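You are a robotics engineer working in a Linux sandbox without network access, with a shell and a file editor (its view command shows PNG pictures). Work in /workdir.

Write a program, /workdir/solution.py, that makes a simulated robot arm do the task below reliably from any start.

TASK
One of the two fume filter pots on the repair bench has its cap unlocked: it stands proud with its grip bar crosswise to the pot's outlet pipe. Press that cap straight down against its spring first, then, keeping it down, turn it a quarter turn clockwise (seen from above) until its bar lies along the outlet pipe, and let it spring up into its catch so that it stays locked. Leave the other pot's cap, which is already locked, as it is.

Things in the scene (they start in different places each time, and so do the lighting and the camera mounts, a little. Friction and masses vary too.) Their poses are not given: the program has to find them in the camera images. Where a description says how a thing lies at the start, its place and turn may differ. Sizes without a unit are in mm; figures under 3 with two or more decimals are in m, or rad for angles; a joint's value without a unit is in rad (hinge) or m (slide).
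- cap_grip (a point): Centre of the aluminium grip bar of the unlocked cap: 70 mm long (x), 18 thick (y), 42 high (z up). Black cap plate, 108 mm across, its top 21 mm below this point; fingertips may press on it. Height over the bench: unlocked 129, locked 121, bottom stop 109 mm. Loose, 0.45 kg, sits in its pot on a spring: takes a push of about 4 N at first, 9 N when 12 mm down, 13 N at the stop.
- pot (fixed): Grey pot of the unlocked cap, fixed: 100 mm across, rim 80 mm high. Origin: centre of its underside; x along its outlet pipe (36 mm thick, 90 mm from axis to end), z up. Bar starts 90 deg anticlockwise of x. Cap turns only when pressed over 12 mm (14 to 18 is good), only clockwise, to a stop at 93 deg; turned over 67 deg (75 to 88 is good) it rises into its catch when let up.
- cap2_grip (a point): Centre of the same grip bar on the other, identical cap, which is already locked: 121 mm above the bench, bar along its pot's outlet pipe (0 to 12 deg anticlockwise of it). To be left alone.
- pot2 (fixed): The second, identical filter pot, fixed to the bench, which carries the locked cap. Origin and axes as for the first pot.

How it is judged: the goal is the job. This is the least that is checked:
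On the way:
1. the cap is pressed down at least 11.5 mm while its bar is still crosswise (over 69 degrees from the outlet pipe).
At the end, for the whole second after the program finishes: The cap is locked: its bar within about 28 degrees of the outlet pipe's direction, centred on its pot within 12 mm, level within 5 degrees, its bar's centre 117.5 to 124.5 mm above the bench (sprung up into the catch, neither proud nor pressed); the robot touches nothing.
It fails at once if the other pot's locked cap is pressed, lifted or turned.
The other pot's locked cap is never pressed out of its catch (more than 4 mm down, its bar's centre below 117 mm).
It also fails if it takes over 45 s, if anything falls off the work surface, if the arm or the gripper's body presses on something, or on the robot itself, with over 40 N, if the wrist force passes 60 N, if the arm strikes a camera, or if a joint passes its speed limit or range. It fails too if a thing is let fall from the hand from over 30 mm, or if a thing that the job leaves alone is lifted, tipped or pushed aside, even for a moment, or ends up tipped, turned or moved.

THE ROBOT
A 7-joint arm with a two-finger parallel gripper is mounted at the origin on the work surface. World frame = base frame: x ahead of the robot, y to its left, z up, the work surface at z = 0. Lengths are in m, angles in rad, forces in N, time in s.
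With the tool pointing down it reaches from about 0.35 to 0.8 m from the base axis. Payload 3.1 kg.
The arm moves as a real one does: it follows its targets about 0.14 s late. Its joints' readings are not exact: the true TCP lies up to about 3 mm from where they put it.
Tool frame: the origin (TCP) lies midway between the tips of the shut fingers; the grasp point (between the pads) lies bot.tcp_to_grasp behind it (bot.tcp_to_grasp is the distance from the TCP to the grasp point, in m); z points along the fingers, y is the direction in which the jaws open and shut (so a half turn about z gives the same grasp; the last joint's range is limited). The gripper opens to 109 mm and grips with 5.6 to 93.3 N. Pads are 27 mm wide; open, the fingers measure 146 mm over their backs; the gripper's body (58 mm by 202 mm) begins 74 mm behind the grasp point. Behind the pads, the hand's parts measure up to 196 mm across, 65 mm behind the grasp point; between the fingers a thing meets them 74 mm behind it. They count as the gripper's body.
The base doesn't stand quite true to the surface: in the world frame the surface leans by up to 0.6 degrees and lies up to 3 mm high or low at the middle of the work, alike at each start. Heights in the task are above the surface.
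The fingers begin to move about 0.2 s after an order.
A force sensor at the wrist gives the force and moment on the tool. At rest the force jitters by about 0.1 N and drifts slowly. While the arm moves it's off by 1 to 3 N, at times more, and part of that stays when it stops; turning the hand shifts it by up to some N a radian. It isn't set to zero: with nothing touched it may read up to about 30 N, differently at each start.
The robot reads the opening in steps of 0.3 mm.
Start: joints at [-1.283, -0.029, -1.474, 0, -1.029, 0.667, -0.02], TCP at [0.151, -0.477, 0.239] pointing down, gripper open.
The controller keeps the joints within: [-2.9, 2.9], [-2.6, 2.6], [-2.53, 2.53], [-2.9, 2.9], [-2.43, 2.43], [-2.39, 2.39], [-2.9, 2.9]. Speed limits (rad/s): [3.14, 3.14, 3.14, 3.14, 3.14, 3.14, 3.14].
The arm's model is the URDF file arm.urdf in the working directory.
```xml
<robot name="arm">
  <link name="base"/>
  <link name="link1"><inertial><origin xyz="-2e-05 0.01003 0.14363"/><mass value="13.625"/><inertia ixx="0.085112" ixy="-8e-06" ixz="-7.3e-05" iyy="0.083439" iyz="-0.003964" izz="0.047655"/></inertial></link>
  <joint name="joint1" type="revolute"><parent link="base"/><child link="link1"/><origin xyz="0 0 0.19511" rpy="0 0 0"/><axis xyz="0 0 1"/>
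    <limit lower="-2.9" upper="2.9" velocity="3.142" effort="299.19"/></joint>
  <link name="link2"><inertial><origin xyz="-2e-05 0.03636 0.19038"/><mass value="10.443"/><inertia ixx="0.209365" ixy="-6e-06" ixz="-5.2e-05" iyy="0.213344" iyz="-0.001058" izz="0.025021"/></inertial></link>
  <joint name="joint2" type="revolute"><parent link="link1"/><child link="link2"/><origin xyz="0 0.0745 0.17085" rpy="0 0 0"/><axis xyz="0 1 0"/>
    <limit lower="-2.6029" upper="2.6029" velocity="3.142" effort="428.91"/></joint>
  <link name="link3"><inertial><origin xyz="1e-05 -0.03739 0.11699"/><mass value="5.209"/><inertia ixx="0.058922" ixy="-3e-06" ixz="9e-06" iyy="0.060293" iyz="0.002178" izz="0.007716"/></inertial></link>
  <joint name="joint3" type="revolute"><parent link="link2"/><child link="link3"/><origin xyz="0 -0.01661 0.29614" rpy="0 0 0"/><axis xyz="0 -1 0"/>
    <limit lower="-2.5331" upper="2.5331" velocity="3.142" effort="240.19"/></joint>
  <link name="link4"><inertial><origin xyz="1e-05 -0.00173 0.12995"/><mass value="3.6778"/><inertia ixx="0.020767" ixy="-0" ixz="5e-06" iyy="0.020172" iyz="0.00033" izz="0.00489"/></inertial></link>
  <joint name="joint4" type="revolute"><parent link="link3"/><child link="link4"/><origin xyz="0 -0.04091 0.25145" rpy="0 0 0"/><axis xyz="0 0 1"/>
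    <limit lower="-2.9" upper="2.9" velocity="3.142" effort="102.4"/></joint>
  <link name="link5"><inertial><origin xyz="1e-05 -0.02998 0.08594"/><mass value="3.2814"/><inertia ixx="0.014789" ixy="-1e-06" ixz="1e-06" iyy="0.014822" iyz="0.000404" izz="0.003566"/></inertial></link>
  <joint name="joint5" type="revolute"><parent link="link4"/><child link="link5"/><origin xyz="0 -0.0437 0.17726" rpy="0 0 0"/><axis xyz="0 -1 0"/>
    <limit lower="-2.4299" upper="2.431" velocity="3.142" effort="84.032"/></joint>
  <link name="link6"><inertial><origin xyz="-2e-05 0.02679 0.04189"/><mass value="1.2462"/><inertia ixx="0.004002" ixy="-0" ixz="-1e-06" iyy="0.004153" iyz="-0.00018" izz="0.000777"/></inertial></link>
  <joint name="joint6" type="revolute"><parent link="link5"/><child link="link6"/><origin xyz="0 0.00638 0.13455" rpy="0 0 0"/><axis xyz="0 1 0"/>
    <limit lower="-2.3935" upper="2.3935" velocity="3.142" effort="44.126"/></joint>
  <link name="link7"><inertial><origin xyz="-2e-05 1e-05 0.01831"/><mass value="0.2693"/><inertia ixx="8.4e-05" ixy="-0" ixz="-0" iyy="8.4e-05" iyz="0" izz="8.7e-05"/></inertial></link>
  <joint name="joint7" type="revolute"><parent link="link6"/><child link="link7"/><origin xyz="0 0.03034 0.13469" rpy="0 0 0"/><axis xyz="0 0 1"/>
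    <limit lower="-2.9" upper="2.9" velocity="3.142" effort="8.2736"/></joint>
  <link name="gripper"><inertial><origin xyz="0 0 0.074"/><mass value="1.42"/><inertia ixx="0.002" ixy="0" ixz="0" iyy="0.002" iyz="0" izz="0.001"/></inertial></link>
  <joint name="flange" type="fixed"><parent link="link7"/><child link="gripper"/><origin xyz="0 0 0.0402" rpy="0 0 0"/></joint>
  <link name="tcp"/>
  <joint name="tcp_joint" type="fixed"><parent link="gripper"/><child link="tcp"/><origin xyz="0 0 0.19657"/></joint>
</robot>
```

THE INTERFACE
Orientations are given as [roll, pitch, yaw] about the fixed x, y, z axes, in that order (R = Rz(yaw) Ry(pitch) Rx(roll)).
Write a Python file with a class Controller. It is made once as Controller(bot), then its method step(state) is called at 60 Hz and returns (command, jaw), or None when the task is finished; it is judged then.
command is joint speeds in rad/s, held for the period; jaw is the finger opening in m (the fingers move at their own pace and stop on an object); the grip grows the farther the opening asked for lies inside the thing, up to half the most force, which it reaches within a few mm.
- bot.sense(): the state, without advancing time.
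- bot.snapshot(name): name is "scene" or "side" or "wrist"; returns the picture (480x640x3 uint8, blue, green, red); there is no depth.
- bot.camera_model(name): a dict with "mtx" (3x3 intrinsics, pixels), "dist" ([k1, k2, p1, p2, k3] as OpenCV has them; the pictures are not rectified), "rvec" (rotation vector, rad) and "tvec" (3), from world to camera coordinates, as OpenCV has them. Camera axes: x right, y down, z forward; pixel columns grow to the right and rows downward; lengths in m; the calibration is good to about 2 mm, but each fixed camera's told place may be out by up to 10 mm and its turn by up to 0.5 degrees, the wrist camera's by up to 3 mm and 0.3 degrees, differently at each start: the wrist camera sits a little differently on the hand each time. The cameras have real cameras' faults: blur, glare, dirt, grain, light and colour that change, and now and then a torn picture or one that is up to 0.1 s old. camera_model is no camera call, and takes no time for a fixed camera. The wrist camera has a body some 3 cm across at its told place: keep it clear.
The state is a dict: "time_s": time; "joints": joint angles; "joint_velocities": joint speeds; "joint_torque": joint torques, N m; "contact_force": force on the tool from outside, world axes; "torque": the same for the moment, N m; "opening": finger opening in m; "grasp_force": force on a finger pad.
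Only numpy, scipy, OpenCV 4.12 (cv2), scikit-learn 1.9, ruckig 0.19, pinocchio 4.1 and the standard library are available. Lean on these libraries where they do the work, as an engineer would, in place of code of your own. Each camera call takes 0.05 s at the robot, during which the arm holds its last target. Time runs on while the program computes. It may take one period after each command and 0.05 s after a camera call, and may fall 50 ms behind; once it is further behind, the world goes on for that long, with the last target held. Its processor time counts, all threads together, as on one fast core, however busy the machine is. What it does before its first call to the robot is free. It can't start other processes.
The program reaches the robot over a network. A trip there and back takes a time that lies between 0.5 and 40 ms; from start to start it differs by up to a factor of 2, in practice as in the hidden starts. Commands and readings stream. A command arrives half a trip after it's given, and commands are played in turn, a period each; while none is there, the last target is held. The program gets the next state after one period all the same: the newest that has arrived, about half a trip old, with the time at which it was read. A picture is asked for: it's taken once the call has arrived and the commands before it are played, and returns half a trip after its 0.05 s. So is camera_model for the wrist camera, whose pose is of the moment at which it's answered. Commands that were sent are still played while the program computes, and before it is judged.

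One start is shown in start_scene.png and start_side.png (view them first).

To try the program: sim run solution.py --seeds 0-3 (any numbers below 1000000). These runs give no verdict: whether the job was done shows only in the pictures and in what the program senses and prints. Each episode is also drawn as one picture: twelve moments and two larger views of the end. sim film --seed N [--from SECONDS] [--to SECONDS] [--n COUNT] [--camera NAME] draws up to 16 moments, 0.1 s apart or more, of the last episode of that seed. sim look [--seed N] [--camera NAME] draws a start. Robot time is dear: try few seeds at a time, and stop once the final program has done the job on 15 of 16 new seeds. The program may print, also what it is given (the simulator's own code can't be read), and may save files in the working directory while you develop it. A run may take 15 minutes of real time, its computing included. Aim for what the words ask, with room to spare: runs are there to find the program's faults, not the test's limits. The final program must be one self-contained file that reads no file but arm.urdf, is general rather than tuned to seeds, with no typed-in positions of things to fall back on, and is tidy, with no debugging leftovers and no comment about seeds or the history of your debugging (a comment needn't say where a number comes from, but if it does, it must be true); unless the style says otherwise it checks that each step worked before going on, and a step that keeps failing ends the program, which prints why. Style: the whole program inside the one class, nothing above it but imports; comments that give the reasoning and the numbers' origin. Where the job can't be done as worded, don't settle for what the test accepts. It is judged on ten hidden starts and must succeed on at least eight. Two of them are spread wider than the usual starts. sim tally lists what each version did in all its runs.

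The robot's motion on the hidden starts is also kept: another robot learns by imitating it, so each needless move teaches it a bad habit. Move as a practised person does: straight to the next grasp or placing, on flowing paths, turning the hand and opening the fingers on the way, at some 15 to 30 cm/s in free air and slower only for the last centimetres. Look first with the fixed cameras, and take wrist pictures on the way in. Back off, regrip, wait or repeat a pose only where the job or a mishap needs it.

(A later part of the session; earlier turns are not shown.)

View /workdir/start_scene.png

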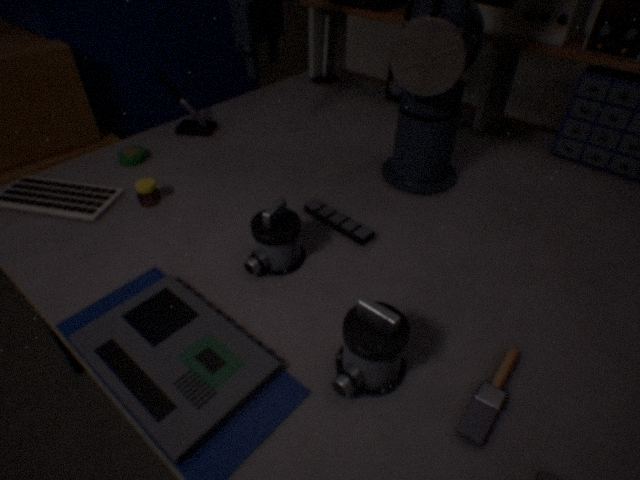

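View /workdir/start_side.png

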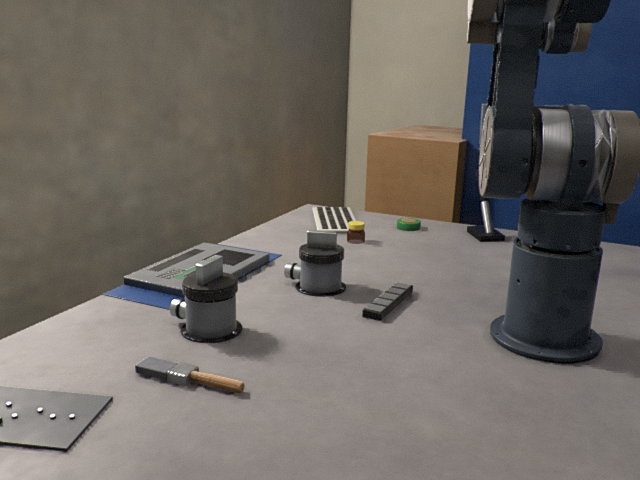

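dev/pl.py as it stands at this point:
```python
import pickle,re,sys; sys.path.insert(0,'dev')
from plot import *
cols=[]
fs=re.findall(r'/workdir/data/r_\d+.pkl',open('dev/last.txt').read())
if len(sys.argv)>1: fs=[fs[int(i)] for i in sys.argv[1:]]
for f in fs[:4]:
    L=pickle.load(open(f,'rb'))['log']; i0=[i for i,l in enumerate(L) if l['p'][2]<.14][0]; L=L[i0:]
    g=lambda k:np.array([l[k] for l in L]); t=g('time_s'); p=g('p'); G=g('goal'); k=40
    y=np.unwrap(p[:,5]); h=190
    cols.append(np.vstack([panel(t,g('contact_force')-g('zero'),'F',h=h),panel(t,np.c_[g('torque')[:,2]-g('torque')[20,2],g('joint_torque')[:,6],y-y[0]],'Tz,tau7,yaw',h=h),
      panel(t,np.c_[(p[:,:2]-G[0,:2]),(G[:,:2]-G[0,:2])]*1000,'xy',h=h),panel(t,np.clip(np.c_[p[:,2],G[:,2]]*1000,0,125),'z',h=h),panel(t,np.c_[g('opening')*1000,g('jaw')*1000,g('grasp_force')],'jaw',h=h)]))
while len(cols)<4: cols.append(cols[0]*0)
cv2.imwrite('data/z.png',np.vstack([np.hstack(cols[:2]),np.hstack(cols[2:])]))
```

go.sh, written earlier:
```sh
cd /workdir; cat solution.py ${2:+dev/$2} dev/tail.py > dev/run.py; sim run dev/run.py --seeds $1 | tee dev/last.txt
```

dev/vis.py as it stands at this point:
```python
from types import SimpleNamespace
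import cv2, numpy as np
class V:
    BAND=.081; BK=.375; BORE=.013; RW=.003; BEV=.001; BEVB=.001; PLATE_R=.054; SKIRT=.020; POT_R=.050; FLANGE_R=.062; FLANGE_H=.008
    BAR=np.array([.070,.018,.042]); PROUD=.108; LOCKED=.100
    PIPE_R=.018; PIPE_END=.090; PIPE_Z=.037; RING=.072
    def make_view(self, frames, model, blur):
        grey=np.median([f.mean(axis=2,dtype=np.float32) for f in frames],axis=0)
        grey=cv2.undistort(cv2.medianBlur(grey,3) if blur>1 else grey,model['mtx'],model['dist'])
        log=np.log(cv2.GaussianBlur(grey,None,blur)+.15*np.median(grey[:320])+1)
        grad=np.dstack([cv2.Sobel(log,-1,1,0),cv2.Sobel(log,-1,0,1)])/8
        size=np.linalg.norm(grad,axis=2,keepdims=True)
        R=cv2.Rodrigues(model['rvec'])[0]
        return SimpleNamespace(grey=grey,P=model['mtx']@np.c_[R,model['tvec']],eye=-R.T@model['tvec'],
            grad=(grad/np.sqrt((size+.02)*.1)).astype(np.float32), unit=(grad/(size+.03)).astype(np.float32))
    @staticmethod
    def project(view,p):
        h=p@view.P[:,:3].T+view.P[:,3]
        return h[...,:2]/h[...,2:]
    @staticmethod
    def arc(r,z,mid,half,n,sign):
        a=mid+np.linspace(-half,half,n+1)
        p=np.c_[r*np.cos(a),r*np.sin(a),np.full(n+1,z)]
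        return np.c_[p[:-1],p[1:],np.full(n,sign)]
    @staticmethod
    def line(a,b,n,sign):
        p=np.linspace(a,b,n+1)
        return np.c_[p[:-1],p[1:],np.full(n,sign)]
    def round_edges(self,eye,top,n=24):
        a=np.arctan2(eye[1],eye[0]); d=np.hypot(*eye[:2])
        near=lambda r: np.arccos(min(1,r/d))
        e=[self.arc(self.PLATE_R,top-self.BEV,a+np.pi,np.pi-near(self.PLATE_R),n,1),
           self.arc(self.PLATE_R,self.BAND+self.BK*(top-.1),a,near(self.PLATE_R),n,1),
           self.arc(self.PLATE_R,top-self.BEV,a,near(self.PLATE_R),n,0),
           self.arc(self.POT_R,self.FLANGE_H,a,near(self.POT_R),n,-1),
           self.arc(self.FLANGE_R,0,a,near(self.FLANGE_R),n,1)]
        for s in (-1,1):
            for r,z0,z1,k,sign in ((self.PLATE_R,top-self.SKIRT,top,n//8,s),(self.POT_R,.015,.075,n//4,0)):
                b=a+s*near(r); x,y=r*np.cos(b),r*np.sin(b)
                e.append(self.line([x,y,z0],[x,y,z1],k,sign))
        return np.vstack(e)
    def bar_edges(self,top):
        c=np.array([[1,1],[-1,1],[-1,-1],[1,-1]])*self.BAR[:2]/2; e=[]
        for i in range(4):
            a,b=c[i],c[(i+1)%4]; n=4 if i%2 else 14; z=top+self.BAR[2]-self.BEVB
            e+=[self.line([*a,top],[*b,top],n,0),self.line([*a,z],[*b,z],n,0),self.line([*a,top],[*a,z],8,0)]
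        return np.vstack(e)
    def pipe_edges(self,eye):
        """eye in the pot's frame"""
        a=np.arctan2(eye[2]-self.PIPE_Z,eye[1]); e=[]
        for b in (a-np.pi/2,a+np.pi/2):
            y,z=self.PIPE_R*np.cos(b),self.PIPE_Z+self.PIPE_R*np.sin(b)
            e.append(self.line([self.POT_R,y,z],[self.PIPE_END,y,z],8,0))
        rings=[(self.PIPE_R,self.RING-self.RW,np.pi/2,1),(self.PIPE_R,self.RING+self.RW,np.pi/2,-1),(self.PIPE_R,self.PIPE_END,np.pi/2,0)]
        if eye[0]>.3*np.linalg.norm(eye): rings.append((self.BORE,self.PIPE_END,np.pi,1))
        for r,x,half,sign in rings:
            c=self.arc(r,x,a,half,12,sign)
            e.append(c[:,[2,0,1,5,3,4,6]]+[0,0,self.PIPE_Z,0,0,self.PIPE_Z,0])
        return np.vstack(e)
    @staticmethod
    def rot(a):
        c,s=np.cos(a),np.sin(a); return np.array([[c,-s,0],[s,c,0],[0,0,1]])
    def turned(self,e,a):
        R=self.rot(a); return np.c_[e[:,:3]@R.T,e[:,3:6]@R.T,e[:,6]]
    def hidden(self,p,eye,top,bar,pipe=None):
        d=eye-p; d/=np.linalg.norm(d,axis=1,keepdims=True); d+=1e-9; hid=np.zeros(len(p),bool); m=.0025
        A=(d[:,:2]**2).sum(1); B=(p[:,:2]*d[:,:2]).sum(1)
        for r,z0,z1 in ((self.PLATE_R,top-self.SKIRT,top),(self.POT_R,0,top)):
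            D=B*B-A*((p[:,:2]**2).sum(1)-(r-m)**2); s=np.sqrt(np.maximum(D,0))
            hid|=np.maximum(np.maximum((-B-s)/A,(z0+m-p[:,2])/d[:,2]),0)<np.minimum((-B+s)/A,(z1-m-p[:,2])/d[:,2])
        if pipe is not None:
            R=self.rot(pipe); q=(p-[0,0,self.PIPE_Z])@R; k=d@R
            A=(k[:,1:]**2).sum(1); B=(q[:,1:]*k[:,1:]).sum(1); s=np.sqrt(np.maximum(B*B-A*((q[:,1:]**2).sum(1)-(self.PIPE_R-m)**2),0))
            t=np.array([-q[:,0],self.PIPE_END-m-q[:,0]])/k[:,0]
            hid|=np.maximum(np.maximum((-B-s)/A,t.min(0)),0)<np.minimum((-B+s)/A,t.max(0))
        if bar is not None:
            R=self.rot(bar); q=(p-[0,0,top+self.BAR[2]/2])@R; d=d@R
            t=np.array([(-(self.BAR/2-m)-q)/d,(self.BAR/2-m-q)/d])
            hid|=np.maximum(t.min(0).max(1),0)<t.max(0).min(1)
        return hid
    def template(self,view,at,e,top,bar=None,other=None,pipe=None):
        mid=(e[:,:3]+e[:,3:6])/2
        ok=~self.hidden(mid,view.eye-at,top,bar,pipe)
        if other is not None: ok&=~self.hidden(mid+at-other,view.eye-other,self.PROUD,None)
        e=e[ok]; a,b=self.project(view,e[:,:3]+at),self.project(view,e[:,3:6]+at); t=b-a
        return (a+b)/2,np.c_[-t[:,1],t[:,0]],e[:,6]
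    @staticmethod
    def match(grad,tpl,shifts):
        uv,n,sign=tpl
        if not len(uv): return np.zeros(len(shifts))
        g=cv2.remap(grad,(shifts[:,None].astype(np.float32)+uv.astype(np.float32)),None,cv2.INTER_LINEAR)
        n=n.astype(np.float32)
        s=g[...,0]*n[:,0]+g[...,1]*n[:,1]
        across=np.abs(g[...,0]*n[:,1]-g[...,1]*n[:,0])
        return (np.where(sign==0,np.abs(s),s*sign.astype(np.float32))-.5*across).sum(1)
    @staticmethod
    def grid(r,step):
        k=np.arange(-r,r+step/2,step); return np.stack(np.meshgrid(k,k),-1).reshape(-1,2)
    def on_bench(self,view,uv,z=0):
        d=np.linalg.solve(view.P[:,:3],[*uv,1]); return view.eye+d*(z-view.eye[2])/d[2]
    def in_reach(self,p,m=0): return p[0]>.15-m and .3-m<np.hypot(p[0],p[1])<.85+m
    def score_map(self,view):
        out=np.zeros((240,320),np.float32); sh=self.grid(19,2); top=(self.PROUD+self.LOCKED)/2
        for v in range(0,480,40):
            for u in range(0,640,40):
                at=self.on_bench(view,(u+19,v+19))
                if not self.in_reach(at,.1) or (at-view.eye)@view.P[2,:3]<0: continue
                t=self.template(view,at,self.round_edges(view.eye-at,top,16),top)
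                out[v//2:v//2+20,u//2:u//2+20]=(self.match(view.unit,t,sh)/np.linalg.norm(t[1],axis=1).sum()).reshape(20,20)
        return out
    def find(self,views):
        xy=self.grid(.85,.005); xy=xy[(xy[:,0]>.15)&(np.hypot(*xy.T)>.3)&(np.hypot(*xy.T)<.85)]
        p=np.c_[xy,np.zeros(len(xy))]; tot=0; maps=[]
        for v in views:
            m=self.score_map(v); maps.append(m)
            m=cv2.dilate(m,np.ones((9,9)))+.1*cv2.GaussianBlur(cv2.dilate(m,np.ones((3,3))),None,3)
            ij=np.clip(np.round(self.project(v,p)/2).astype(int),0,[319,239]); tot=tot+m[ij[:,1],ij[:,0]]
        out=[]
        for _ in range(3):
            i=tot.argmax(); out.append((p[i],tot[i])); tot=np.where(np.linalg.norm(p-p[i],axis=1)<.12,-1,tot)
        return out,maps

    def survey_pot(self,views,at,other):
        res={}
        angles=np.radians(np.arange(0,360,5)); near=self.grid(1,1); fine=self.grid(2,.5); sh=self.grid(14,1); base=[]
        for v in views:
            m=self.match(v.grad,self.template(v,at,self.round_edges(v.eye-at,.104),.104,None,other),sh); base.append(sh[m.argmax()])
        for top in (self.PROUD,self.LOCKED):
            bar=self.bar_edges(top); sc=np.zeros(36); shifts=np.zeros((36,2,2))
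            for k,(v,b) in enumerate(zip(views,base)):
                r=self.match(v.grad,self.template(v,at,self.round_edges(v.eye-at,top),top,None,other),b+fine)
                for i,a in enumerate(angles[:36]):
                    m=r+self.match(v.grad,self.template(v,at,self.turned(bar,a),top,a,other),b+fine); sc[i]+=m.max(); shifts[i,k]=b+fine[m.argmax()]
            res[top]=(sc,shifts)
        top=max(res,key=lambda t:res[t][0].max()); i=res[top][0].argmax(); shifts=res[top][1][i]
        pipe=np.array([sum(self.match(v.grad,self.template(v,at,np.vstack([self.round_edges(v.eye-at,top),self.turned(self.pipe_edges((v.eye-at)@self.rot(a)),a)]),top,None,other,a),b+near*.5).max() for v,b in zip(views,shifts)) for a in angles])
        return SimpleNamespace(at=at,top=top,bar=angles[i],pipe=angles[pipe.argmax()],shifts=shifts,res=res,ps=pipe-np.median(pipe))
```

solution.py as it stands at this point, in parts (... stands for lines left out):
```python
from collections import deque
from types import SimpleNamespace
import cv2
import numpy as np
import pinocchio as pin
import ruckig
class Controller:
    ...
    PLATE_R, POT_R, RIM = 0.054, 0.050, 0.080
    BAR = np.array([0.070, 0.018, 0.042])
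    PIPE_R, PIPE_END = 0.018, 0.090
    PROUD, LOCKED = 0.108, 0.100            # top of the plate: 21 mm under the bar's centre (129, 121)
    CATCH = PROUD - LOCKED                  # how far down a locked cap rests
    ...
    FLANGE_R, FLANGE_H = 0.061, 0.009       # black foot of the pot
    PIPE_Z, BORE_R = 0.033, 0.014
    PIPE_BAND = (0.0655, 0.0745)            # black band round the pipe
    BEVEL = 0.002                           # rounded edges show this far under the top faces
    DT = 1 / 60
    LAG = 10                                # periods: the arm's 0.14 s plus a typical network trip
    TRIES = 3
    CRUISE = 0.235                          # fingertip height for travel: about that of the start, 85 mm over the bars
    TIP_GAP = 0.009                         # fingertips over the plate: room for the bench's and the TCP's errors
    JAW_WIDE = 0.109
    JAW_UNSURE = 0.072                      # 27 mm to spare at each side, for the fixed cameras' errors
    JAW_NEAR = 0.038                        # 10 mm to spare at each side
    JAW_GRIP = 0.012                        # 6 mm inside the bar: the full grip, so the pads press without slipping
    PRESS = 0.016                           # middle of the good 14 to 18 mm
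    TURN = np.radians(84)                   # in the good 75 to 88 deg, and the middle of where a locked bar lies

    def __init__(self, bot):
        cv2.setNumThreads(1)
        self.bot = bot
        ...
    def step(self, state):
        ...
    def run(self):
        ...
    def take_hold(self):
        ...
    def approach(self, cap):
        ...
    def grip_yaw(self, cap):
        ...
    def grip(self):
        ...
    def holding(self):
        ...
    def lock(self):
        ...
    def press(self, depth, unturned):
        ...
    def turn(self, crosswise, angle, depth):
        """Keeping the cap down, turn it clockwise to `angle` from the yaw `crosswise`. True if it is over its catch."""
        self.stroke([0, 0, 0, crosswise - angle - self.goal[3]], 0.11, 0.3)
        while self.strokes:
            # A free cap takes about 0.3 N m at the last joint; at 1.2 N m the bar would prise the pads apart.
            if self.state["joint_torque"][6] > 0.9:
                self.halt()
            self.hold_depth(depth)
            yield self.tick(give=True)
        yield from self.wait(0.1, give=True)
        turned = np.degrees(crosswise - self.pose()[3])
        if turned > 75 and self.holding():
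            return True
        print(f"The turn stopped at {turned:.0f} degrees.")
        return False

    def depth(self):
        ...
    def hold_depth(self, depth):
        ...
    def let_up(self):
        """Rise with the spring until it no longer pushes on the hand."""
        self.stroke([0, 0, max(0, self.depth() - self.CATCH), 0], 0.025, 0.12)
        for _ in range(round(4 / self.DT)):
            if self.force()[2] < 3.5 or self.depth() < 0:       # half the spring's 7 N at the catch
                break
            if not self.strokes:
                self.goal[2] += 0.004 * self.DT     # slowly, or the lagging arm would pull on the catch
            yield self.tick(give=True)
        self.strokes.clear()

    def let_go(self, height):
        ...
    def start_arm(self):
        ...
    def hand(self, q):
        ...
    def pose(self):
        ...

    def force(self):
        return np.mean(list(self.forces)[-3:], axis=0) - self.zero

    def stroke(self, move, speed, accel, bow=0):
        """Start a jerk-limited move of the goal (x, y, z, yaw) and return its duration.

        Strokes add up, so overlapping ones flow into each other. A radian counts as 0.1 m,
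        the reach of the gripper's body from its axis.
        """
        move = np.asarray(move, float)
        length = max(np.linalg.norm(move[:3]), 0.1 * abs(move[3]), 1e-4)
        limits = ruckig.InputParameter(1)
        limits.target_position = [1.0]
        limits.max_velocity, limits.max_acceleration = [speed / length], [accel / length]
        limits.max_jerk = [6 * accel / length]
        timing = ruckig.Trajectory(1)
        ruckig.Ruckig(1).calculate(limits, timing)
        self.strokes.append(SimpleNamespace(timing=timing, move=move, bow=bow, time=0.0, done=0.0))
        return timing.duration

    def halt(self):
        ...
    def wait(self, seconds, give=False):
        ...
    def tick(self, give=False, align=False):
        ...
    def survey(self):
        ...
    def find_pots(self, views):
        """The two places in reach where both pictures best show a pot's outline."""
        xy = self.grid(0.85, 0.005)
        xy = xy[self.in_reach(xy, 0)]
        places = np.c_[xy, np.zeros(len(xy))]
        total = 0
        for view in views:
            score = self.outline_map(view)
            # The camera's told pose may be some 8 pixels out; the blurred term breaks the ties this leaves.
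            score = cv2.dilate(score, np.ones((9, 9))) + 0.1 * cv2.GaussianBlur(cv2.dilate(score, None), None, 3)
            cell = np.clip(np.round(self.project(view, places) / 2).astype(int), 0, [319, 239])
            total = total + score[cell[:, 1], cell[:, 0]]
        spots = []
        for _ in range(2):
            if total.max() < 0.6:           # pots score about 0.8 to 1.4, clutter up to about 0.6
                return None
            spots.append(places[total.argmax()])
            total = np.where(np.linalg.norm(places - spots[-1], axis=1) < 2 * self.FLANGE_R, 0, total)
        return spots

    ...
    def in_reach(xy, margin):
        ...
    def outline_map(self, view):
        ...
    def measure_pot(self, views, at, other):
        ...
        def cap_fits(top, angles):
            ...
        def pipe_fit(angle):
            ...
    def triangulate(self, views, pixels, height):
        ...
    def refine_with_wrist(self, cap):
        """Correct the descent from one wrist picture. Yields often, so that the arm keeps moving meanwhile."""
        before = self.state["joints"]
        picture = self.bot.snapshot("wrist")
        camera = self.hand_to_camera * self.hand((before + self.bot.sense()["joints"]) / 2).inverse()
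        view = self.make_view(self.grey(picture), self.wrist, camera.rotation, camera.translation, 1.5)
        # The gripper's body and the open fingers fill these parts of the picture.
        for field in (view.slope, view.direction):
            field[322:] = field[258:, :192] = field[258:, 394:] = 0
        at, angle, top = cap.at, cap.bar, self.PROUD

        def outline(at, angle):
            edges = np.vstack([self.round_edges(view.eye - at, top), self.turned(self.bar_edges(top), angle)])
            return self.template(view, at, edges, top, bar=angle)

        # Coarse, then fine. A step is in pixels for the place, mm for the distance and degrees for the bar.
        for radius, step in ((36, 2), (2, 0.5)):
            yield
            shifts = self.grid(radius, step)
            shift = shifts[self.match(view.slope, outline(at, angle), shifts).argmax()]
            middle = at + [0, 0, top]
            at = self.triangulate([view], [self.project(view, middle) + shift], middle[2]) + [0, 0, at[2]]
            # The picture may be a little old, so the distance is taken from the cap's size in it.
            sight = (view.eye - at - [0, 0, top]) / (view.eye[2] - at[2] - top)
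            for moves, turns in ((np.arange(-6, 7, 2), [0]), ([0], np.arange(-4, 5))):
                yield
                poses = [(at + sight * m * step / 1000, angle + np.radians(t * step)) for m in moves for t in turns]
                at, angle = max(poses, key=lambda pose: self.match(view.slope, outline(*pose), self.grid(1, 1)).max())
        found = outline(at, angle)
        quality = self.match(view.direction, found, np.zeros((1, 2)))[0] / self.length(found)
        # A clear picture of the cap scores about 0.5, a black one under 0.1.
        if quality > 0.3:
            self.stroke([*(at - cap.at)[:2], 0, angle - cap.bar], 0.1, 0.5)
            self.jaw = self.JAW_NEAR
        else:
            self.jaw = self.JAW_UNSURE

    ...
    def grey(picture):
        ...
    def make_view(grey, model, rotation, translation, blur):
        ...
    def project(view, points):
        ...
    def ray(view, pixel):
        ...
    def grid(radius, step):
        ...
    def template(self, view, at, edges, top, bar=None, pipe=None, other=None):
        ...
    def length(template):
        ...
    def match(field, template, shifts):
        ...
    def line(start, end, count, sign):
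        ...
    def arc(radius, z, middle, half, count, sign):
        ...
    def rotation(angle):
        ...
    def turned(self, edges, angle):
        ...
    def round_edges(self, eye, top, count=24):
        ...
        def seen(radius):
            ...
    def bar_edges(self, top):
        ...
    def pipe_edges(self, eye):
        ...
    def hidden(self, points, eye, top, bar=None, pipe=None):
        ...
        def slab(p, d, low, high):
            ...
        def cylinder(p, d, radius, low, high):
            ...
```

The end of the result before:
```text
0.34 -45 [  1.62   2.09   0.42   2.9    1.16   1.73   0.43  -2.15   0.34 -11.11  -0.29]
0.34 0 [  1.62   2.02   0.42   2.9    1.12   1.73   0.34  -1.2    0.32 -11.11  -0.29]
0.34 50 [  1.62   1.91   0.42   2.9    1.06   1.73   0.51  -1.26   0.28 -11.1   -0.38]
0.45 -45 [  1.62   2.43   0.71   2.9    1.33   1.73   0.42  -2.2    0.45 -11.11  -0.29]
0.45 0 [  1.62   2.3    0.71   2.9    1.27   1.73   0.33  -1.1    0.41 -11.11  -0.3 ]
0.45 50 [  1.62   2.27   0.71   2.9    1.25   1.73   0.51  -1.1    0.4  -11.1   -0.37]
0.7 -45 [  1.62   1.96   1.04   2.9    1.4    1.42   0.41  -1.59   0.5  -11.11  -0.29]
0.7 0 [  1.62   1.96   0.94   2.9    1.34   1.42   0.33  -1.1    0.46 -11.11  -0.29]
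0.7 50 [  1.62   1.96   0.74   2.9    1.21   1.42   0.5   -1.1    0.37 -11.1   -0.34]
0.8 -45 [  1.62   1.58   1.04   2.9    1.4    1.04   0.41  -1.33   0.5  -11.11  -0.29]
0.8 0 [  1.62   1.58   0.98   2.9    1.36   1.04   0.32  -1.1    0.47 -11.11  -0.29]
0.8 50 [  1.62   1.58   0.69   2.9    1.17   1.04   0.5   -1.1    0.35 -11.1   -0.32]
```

```bash
cd /workdir; python - <<'E'
s=open('solution.py').read()
s=s.replace('''A radian counts as 0.1 m,
        the reach of the gripper's body from its axis.''','''A radian counts as 0.16 m,
        which keeps the hand's turning under 2 rad/s at travelling speed.''').replace("0.1 * abs(move[3])","0.16 * abs(move[3])").replace("self.goal[3]], 0.11, 0.3)","self.goal[3]], 0.18, 0.5)      # about 65 deg/s")
open('solution.py','w').write(s)
E
cat > dev/fault.py <<'E'


_Plain=Controller
class Controller(_Plain):
    n=0; m=0
    def refine_with_wrist(s,cap):
        yield from super().refine_with_wrist(cap); s.n+=1
        if s.n==1 and cap.at[1]>0: print('inject: finger onto bar'); s.stroke([*(s.rotation(cap.bar)@[0,.024,0]),0],.15,.8)
        s.which=cap.at[1]>0
    def press(s,depth,unturned):
        s.m+=1
        if s.m==1 and not s.which: print('inject: shallow press'); yield from super().press(.009,unturned); return True
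        return (yield from super().press(depth,unturned))
    def hold_depth(s,d):
        if s.m>1 or s.which: super().hold_depth(d)
E
bash dev/go.sh 100,101 fault.py | grep -v -e drawn -e printed; cp dev/last.txt dev/l1.txt; bash dev/go.sh 12,20 | grep -v -e drawn -e printed; cat dev/l1.txt >> dev/last.txt; python dev/pl.py
```

View /workdir/data/z.png

```text
seed 100: ran (17.25 s, 0.57 s of it while the program computed)
  peaks (forces smoothed over 0.04 s; joint_speed as a share of its limit): {'wrist_N': 11.17, 'joint_speed': 0.36}
    cap (array([492.76, 206.75,   0.  ]), np.float64(43.5), np.float32(199.995))
    inject: finger onto bar
    wrist mean 91.0 q 0.57 used [-16.52  17.41   0.     0.  ]
    Touched something on the way down.
    cap (array([492.94, 207.44,   0.  ]), np.float64(39.00000000000001), np.float32(197.82013))
    wrist mean 90.2 q 0.56 used [ 0.23 -3.16  0.    2.5 ]
    depth before/after turn 15.0 16.0 turned 83.6
    rest depth 8.2
    The cap is locked.
    /workdir/data/r_1799215573933.pkl
seed 101: ran (13.52 s, 0.2 s of it while the program computed)
  peaks (forces smoothed over 0.04 s; joint_speed as a share of its limit): {'wrist_N': 10.97, 'joint_speed': 0.36}
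    cap (array([ 486.72, -142.17,    0.  ]), np.float64(100.50000000000001), np.float32(224.94583))
    wrist mean 68.4 q 0.57 used [-1.18  7.85  0.   -5.  ]
    inject: shallow press
    The press got 8.2 mm down with 6.2 N.
    The turn stopped at 2 degrees.
    depth before/after turn 8.2 8.7 turned 2.4
    depth before/after turn 16.1 17.0 turned 85.7
    rest depth 8.1
    The cap is locked.
    /workdir/data/r_1799215567133.pkl
2 run
seed 12: ran (12.86 s, 0.21 s of it while the program computed)
  peaks (forces smoothed over 0.04 s; joint_speed as a share of its limit): {'wrist_N': 13.91, 'joint_speed': 0.41}
    cap (array([ 459.43, -301.15,    0.  ]), np.float64(57.0), np.float32(124.70239))
    wrist mean 0.6 q 0.22 REJECTED 
    depth before/after turn 15.0 16.4 turned 83.5
    rest depth 8.0
    The cap is locked.
    /workdir/data/r_1799215596168.pkl
seed 20: ran (13.21 s, 0.24 s of it while the program computed)
  peaks (forces smoothed over 0.04 s; joint_speed as a share of its limit): {'wrist_N': 11.48, 'joint_speed': 0.37}
    cap (array([ 566.16, -189.97,    0.  ]), np.float64(90.0), np.float32(163.51862))
    wrist mean 0.2 q 0.10 REJECTED 
    depth before/after turn 15.0 15.9 turned 83.5
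    rest depth 8.4
    The cap is locked.
    /workdir/data/r_1799215596162.pkl
2 run
```

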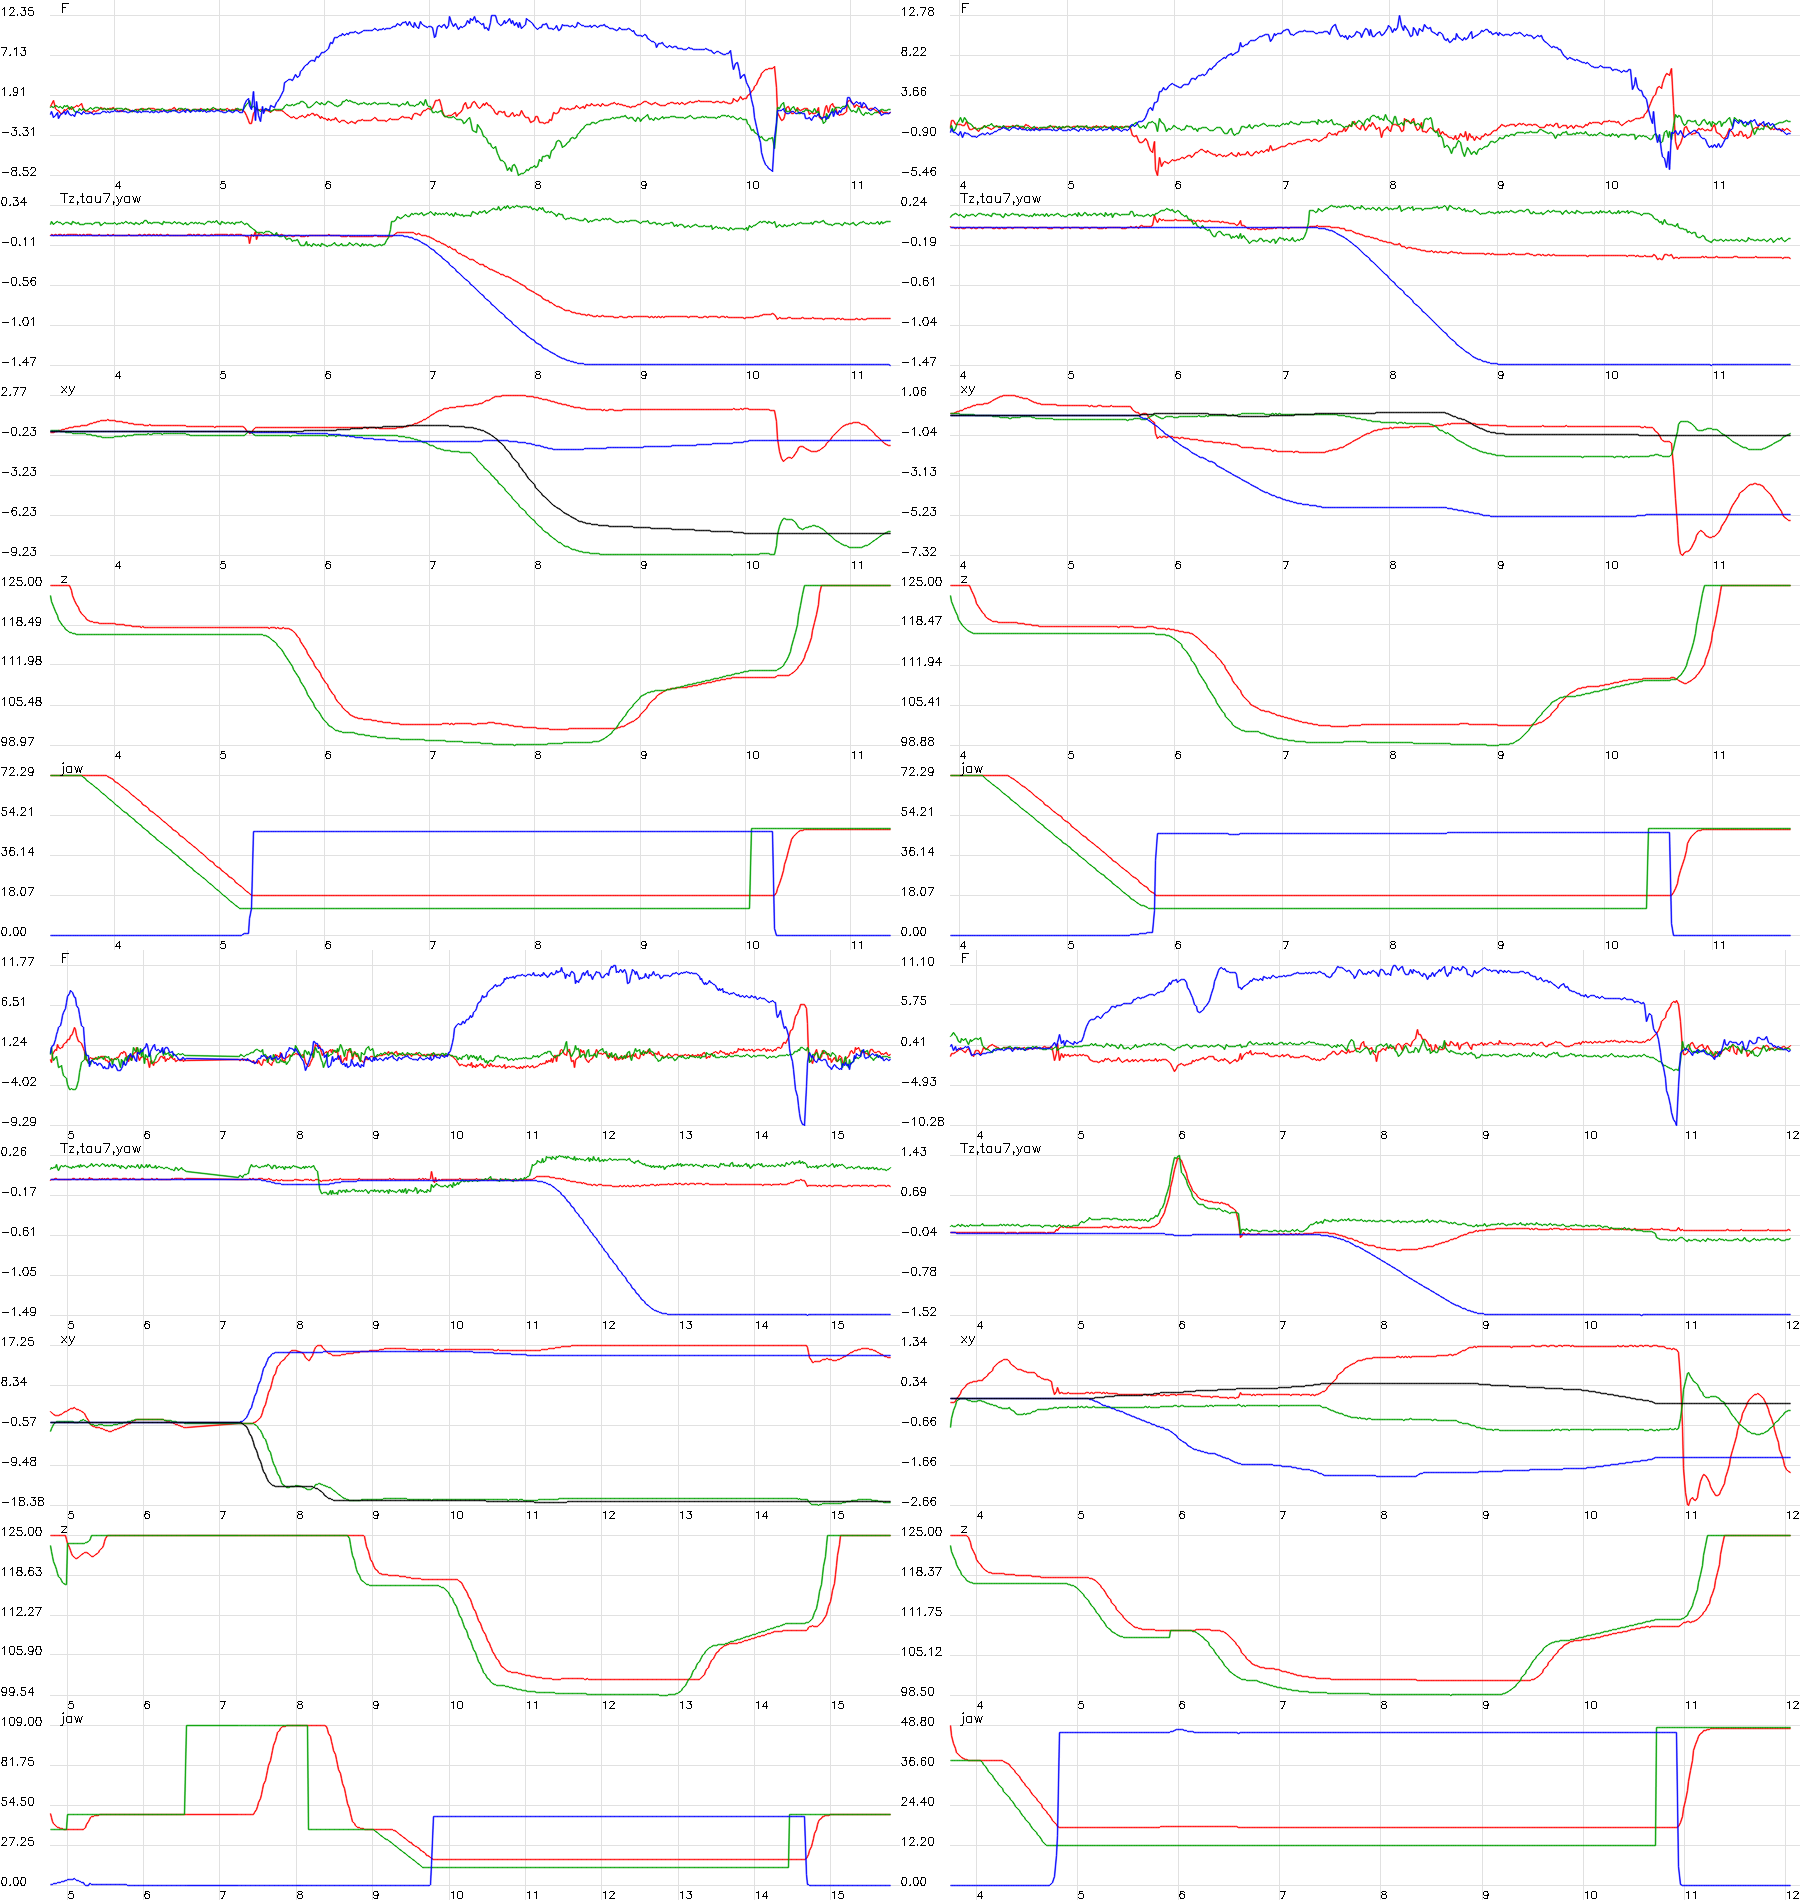

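```bash
cd /workdir; python - <<'E'
s=open('solution.py').read()
s=s.replace("# slowly, or the lagging arm would pull on the catch","# slowly: the lagging arm overshoots and tugs at the catch")
s=s.replace("scores about 0.5, a black one under 0.1.","scores about 0.5, a nearly black one about 0.2 or less.")
s=s.replace("# 6 mm inside the bar: the full grip, so the pads press without slipping","# 6 mm inside the bar: about 46 N, so the pads press without slipping")
open('solution.py','w').write(s)
E
cat > dev/t5.py <<'E'
import pickle,glob,numpy as np,sys
src=open('solution.py').read().replace("for _ in range(2):\n            if total.max() < 0.6:","for _ in range(3):\n            S.append(total.max())\n            if False:")
S=[]; exec(src)
class B:
    def __init__(s,d): s.d=d; s.i=0
    def snapshot(s,n): s.i+=1; return s.d[n][s.i%3]
    def camera_model(s,n): return s.d[n+'_m']
for f in sorted(glob.glob('data/[pqr]_*')): Controller(B(pickle.load(open(f,'rb')))).survey()
S=np.array(S).reshape(-1,3); print(len(S),S.min(0),S.max(0),(S[:,1]-S[:,2]).min())
E
python dev/t5.py; awk 'length>120' solution.py; sed -n 1,345p solution.py
```

```text
52 [0.9327893  0.81200314 0.37542486] [1.3440394 1.2881155 0.586846 ] 0.3515671
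from collections import deque
from types import SimpleNamespace

import cv2
import numpy as np
import pinocchio as pin
import ruckig


class Controller:
    """Locks the unlocked bayonet cap of a fume filter pot.

    The fixed cameras find both pots by matching an edge model and tell which cap is unlocked.
    They are only good to several mm, and the wrist camera can be too dark to use, so the wrist
    picture is an optional refinement and the hand finds the pot's axis by giving way to side force.

    The job is a generator that yields one command per period. Units: m, rad, s, N.
    """

    # Shapes given in the task.
    PLATE_R, POT_R, RIM = 0.054, 0.050, 0.080
    BAR = np.array([0.070, 0.018, 0.042])
    PIPE_R, PIPE_END = 0.018, 0.090
    PROUD, LOCKED = 0.108, 0.100            # top of the plate: 21 mm under the bar's centre (129, 121)
    CATCH = PROUD - LOCKED                  # how far down a locked cap rests
    # Shapes fitted to camera pictures.
    FLANGE_R, FLANGE_H = 0.061, 0.009       # black foot of the pot
    PIPE_Z, BORE_R = 0.033, 0.014
    PIPE_BAND = (0.0655, 0.0745)            # black band round the pipe
    BEVEL = 0.002                           # rounded edges show this far under the top faces

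    DT = 1 / 60
    LAG = 10                                # periods: the arm's 0.14 s plus a typical network trip
    TRIES = 3
    CRUISE = 0.235                          # fingertip height for travel: about that of the start, 85 mm over the bars
    TIP_GAP = 0.009                         # fingertips over the plate: room for the bench's and the TCP's errors
    JAW_WIDE = 0.109
    JAW_UNSURE = 0.072                      # 27 mm to spare at each side, for the fixed cameras' errors
    JAW_NEAR = 0.038                        # 10 mm to spare at each side
    JAW_GRIP = 0.012                        # 6 mm inside the bar: about 46 N, so the pads press without slipping
    PRESS = 0.016                           # middle of the good 14 to 18 mm
    TURN = np.radians(84)                   # in the good 75 to 88 deg, and the middle of where a locked bar lies

    def __init__(self, bot):
        cv2.setNumThreads(1)
        self.bot = bot
        self.model = pin.buildModelFromUrdf("arm.urdf")
        self.data = self.model.createData()
        self.tcp = self.model.getFrameId("tcp")
        self.strokes = []
        self.jaw = self.JAW_WIDE
        self.job = self.run()

    def step(self, state):
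        self.state = state
        return next(self.job, None)

    # ------------------------------------------------------------------ the job

    def run(self):
        self.start_arm()
        try:
            yield from self.take_hold()
            yield from self.lock()
            print("The cap is locked.")
        except RuntimeError as error:
            print("Giving up:", error)
        yield from self.let_go(self.PROUD + self.BAR[2] + 0.025)

    def take_hold(self):
        for _ in range(self.TRIES):
            cap = self.survey()
            if cap is None:
                continue
            if (yield from self.approach(cap)) and (yield from self.grip()):
                return
            yield from self.let_go(self.CRUISE)
        raise RuntimeError("could not find and grip the unlocked cap.")

    def approach(self, cap):
        """Swing over the cap and sink round its bar in one movement. False if something is in the way."""
        self.jaw = self.JAW_WIDE
        self.in_free_air = True
        here, there = self.goal[:2], cap.at[:2]
        # A straight line can pass closer to the base than the arm reaches (0.35 m); it then bows outward.
        middle = (here + there) / 2
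        radius = np.linalg.norm(middle)
        bow = middle / radius * max(0, min(0.41, np.linalg.norm(here), np.linalg.norm(there)) - radius)
        swing = self.stroke([*(there - here), 0, self.grip_yaw(cap) - self.goal[3]], 0.29, 0.6, np.r_[bow, 0, 0])
        yield from self.wait(swing - 0.35)
        self.stroke([0, 0, self.PROUD + self.TIP_GAP - self.goal[2], 0], 0.14, 0.28)
        # The picture is taken once the lagging arm has stopped moving sideways, the cap between the open fingers.
        yield from self.wait(0.55)
        second_look = self.refine_with_wrist(cap)
        while self.strokes:
            next(second_look, None)
            if self.pose()[2] > self.PROUD + self.BAR[2] + 0.01:
                self.zero = np.mean(self.forces, axis=0)    # nothing can be touched yet
            elif self.force()[2] > 6:                       # twice the sensor's usual error in motion
                print("Touched something on the way down.")
                self.halt()
                return False
            yield self.tick()
        return True

    def grip_yaw(self, cap):
        """Of the two equal grasps, the nearer one that leaves the last joint room for the turn."""
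        yaws = self.goal[3] + (cap.bar - self.goal[3]) % np.pi + np.pi * np.arange(-2, 2)
        swing = np.arctan2(cap.at[1], cap.at[0]) - np.arctan2(self.goal[1], self.goal[0])
        last_joint = self.q[6] + swing - (yaws - self.goal[3])
        yaws = yaws[(last_joint > -2.7) & (last_joint + np.pi / 2 < 2.7)]
        return yaws[np.argmin(np.abs(yaws - self.goal[3]))]

    def grip(self):
        """Close on the bar, the hand giving way to whichever finger touches first. True if it is held."""
        self.in_free_air = False
        touched = False
        for _ in range(round(6 / self.DT)):
            # The sensor is true only at rest, so its side force is zeroed again until a pad touches.
            touched = touched or self.state["grasp_force"] > 0.2
            if not touched:
                self.zero[:2] = np.mean(list(self.forces)[-8:], axis=0)[:2]
            # A few N tilt the loose cap, so the fingers slow from 40 mm/s to let the hand get centred.
            side = np.linalg.norm(self.force()[:2])
            self.jaw = max(self.JAW_GRIP, self.jaw - 0.040 * max(0.2, 1 - touched * side / 4) * self.DT)
            yield self.tick(give=touched, align=touched)
            if self.holding() and side < 4:
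                self.jaw = self.JAW_GRIP
                return True
        print("The fingers did not close on the bar.")
        return False

    def holding(self):
        return abs(self.state["opening"] - self.BAR[1]) < 0.003 and self.state["grasp_force"] > 20

    def lock(self):
        """Press, turn and let up. A new try keeps the grip and goes a little deeper and farther."""
        self.proud_z = self.pose()[2]       # the hand's height with the cap all the way up
        crosswise = None
        for attempt in range(self.TRIES):
            depth = self.PRESS + 0.001 * attempt
            if not (yield from self.press(depth, unturned=crosswise is None)):
                yield from self.let_up()
                continue
            if crosswise is None:
                crosswise = self.goal[3]
            if not (yield from self.turn(crosswise, self.TURN + np.radians(2) * attempt, depth)):
                continue
            yield from self.let_up()
            # An unlocked cap comes all the way up, and one turned only part of the way stays 12 mm down.
            if abs(self.depth() - self.CATCH) < 0.0025:
                return
            print(f"The cap came to rest {1000 * self.depth():.1f} mm down, not in its catch.")
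        raise RuntimeError("the cap would not lock.")

    def press(self, depth, unturned):
        """Push the cap straight down. True if it is deep enough to turn and its spring is felt."""
        self.stroke([0, 0, self.depth() - depth, 0], 0.03, 0.12)
        for _ in range(round(3 / self.DT)):
            push = self.force()[2]
            if push > 25:                   # twice the spring's force at the bottom stop
                self.halt()
                break
            # Gripping may raise the loose cap a little, so depth counts from half the spring's first 4 N.
            if unturned and push < 2 and self.depth() < 0.001:
                self.proud_z = self.pose()[2]
            if not self.strokes:
                if self.depth() > depth - 0.001:
                    break
                self.hold_depth(depth)
            yield self.tick(give=True, align=unturned)
        if self.depth() > 0.014 and self.force()[2] > 5 and self.holding():
            return True
        print(f"The press got {1000 * self.depth():.1f} mm down with {self.force()[2]:.1f} N.")
        return False

    def turn(self, crosswise, angle, depth):
        """Keeping the cap down, turn it clockwise to `angle` from the yaw `crosswise`. True if it is over its catch."""
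        self.stroke([0, 0, 0, crosswise - angle - self.goal[3]], 0.18, 0.5)      # about 65 deg/s
        while self.strokes:
            # A free cap takes about 0.3 N m at the last joint; at 1.2 N m the bar would prise the pads apart.
            if self.state["joint_torque"][6] > 0.9:
                self.halt()
            self.hold_depth(depth)
            yield self.tick(give=True)
        yield from self.wait(0.1, give=True)
        turned = np.degrees(crosswise - self.pose()[3])
        if turned > 75 and self.holding():
            return True
        print(f"The turn stopped at {turned:.0f} degrees.")
        return False

    def depth(self):
        return self.proud_z - self.pose()[2]

    def hold_depth(self, depth):
        """The arm gives some mm under load, so the goal creeps until the joints show the depth."""
        if self.force()[2] < 20:            # more than this is not the spring
            self.goal[2] += np.clip(2.5 * (self.depth() - depth), -0.008, 0.008) * self.DT

    def let_up(self):
        """Rise with the spring until it no longer pushes on the hand."""
        self.stroke([0, 0, max(0, self.depth() - self.CATCH), 0], 0.025, 0.12)
        for _ in range(round(4 / self.DT)):
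            if self.force()[2] < 3.5 or self.depth() < 0:       # half the spring's 7 N at the catch
                break
            if not self.strokes:
                self.goal[2] += 0.004 * self.DT     # slowly: the lagging arm overshoots and tugs at the catch
            yield self.tick(give=True)
        self.strokes.clear()

    def let_go(self, height):
        """Open the fingers and draw them straight up to `height`."""
        if self.goal[2] < height:
            self.jaw = max(self.jaw, self.JAW_NEAR + 0.01)
            yield from self.wait(0.2)       # the fingers' delay; the arm's own lag covers their opening
            self.stroke([0, 0, height - self.goal[2], 0], 0.18, 0.5)
            while self.strokes:
                yield self.tick()
            yield from self.wait(0.2)

    # ------------------------------------------------------------------ motion

    def start_arm(self):
        self.q = self.state["joints"].copy()
        self.sent = deque([self.q] * self.LAG, self.LAG)
        self.offset = np.zeros(7)
        self.in_free_air = True
        self.forces = deque([self.state["contact_force"]], 20)
        self.zero = self.state["contact_force"].copy()
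        self.twist_zero = self.state["torque"][2]
        hand = self.hand(self.q)
        self.goal = np.r_[hand.translation, pin.rpy.matrixToRpy(hand.rotation)[2]]
        self.wrist = self.bot.camera_model("wrist")
        self.hand_to_camera = pin.SE3(cv2.Rodrigues(self.wrist["rvec"])[0], self.wrist["tvec"]) * hand

    def hand(self, q):
        pin.framesForwardKinematics(self.model, self.data, q)
        return self.data.oMf[self.tcp].copy()

    def pose(self):
        """The hand's x, y, z and yaw by the joints' readings, the yaw unwrapped like the goal's."""
        hand = self.hand(self.state["joints"])
        ahead = pin.rpy.matrixToRpy(hand.rotation)[2] - self.goal[3]
        return np.r_[hand.translation, self.goal[3] + (ahead + np.pi) % (2 * np.pi) - np.pi]

    def force(self):
        return np.mean(list(self.forces)[-3:], axis=0) - self.zero

    def stroke(self, move, speed, accel, bow=0):
        """Start a jerk-limited move of the goal (x, y, z, yaw) and return its duration.

        Strokes add up, so overlapping ones flow into each other. A radian counts as 0.16 m,
        which keeps the hand's turning under 2 rad/s at travelling speed.
        """
        move = np.asarray(move, float)
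        length = max(np.linalg.norm(move[:3]), 0.16 * abs(move[3]), 1e-4)
        limits = ruckig.InputParameter(1)
        limits.target_position = [1.0]
        limits.max_velocity, limits.max_acceleration = [speed / length], [accel / length]
        limits.max_jerk = [6 * accel / length]
        timing = ruckig.Trajectory(1)
        ruckig.Ruckig(1).calculate(limits, timing)
        self.strokes.append(SimpleNamespace(timing=timing, move=move, bow=bow, time=0.0, done=0.0))
        return timing.duration

    def halt(self):
        """Drop all strokes, and with them the height and turn that the arm has yet to catch up on."""
        self.strokes.clear()
        self.goal[2:] = self.pose()[2:]

    def wait(self, seconds, give=False):
        for _ in range(round(seconds / self.DT)):
            yield self.tick(give)

    def tick(self, give=False, align=False):
        """Advance the goal by one period and return the command that follows it.

        With `give` the hand yields to side force, with `align` to a twist about the vertical.
        """
        self.forces.append(self.state["contact_force"])
        side = self.force()[:2]
        size = np.linalg.norm(side) + 1e-9
        # Off the pot's axis the turn builds side force; slowing down gives the hand time to follow.
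        pace = np.clip((24 - size) / 20, 0.2, 1) if give else 1
        for s in self.strokes:
            s.time += self.DT * pace
            u = s.timing.at_time(min(s.time, s.timing.duration))[0][0]
            done = u * s.move + 4 * u * (1 - u) * s.bow
            self.goal += done - s.done
            s.done = done
        self.strokes = [s for s in self.strokes if s.time < s.timing.duration]
        if give:
            # m/s per N. One finger only tilts the cap on its spring; the gripped cap is stiffer (a few N/mm),
            # and the arm's lag then allows less. Under 1 N the reading is mostly error.
            gain = 0.0015 if self.state["grasp_force"] > 10 else 0.004
            self.goal[:2] += side / size * np.clip(gain * (size - 1), 0, 0.03) * self.DT
        if align:
            twist = self.state["torque"][2] - self.twist_zero
            self.goal[3] += np.sign(twist) * np.clip(0.25 * (abs(twist) - 0.15), 0, 0.2) * self.DT
        elif self.in_free_air:
            self.twist_zero = self.state["torque"][2]       # this reading shifts as the hand turns

        # Only speeds can be sent, so the standing offset between their sum and the joints is learned in free air.
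        if self.in_free_air:
            self.offset += 0.04 * (self.state["joints"] - self.sent[0] - self.offset)
        q = self.q + self.offset
        hand = self.hand(q)
        facing = pin.rpy.rpyToMatrix(np.pi, 0, self.goal[3])
        error = np.r_[self.goal[:3] - hand.translation, pin.log3(facing @ hand.rotation.T)]
        jacobian = pin.computeFrameJacobian(self.model, self.data, q, self.tcp, pin.LOCAL_WORLD_ALIGNED)
        speed = np.linalg.pinv(jacobian, 1e-3) @ error * 0.5 / self.DT
        speed /= max(1, np.abs(speed).max() / 2.2)      # 70 % of the joints' limit
        self.q = self.q + speed * self.DT
        self.sent.append(self.q)
        return speed, self.jaw

    # ------------------------------------------------------------------ finding the cap

    def survey(self):
        """The unlocked cap's place and bar direction from the fixed cameras, or None if in doubt."""
        views = []
        for name, blur in (("scene", 1.2), ("side", 1.0)):      # the scene camera is the grainier
            # The median of three pictures drops a torn one and thins the grain.
            a, b, c = (self.grey(self.bot.snapshot(name)) for _ in range(3))
            median = np.maximum(np.minimum(a, b), np.minimum(np.maximum(a, b), c))
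            model = self.bot.camera_model(name)
            views.append(self.make_view(median, model, cv2.Rodrigues(model["rvec"])[0], model["tvec"], blur))
        spots = self.find_pots(views)
        if spots is None:
            print("Two pots are not to be seen.")
            return None
        pots = [self.measure_pot(views, spots[i], spots[1 - i]) for i in (0, 1)]
        # Exactly one cap is unlocked, so only the difference counts, and lighting biases cancel.
        cap, other = sorted(pots, key=lambda pot: -pot.unlocked)
        if cap.unlocked - other.unlocked < 25:      # the gap is usually over 200
            print("Cannot tell which cap is unlocked.")
            return None
        return cap

    def find_pots(self, views):
        """The two places in reach where both pictures best show a pot's outline."""
        xy = self.grid(0.85, 0.005)
        xy = xy[self.in_reach(xy, 0)]
        places = np.c_[xy, np.zeros(len(xy))]
```

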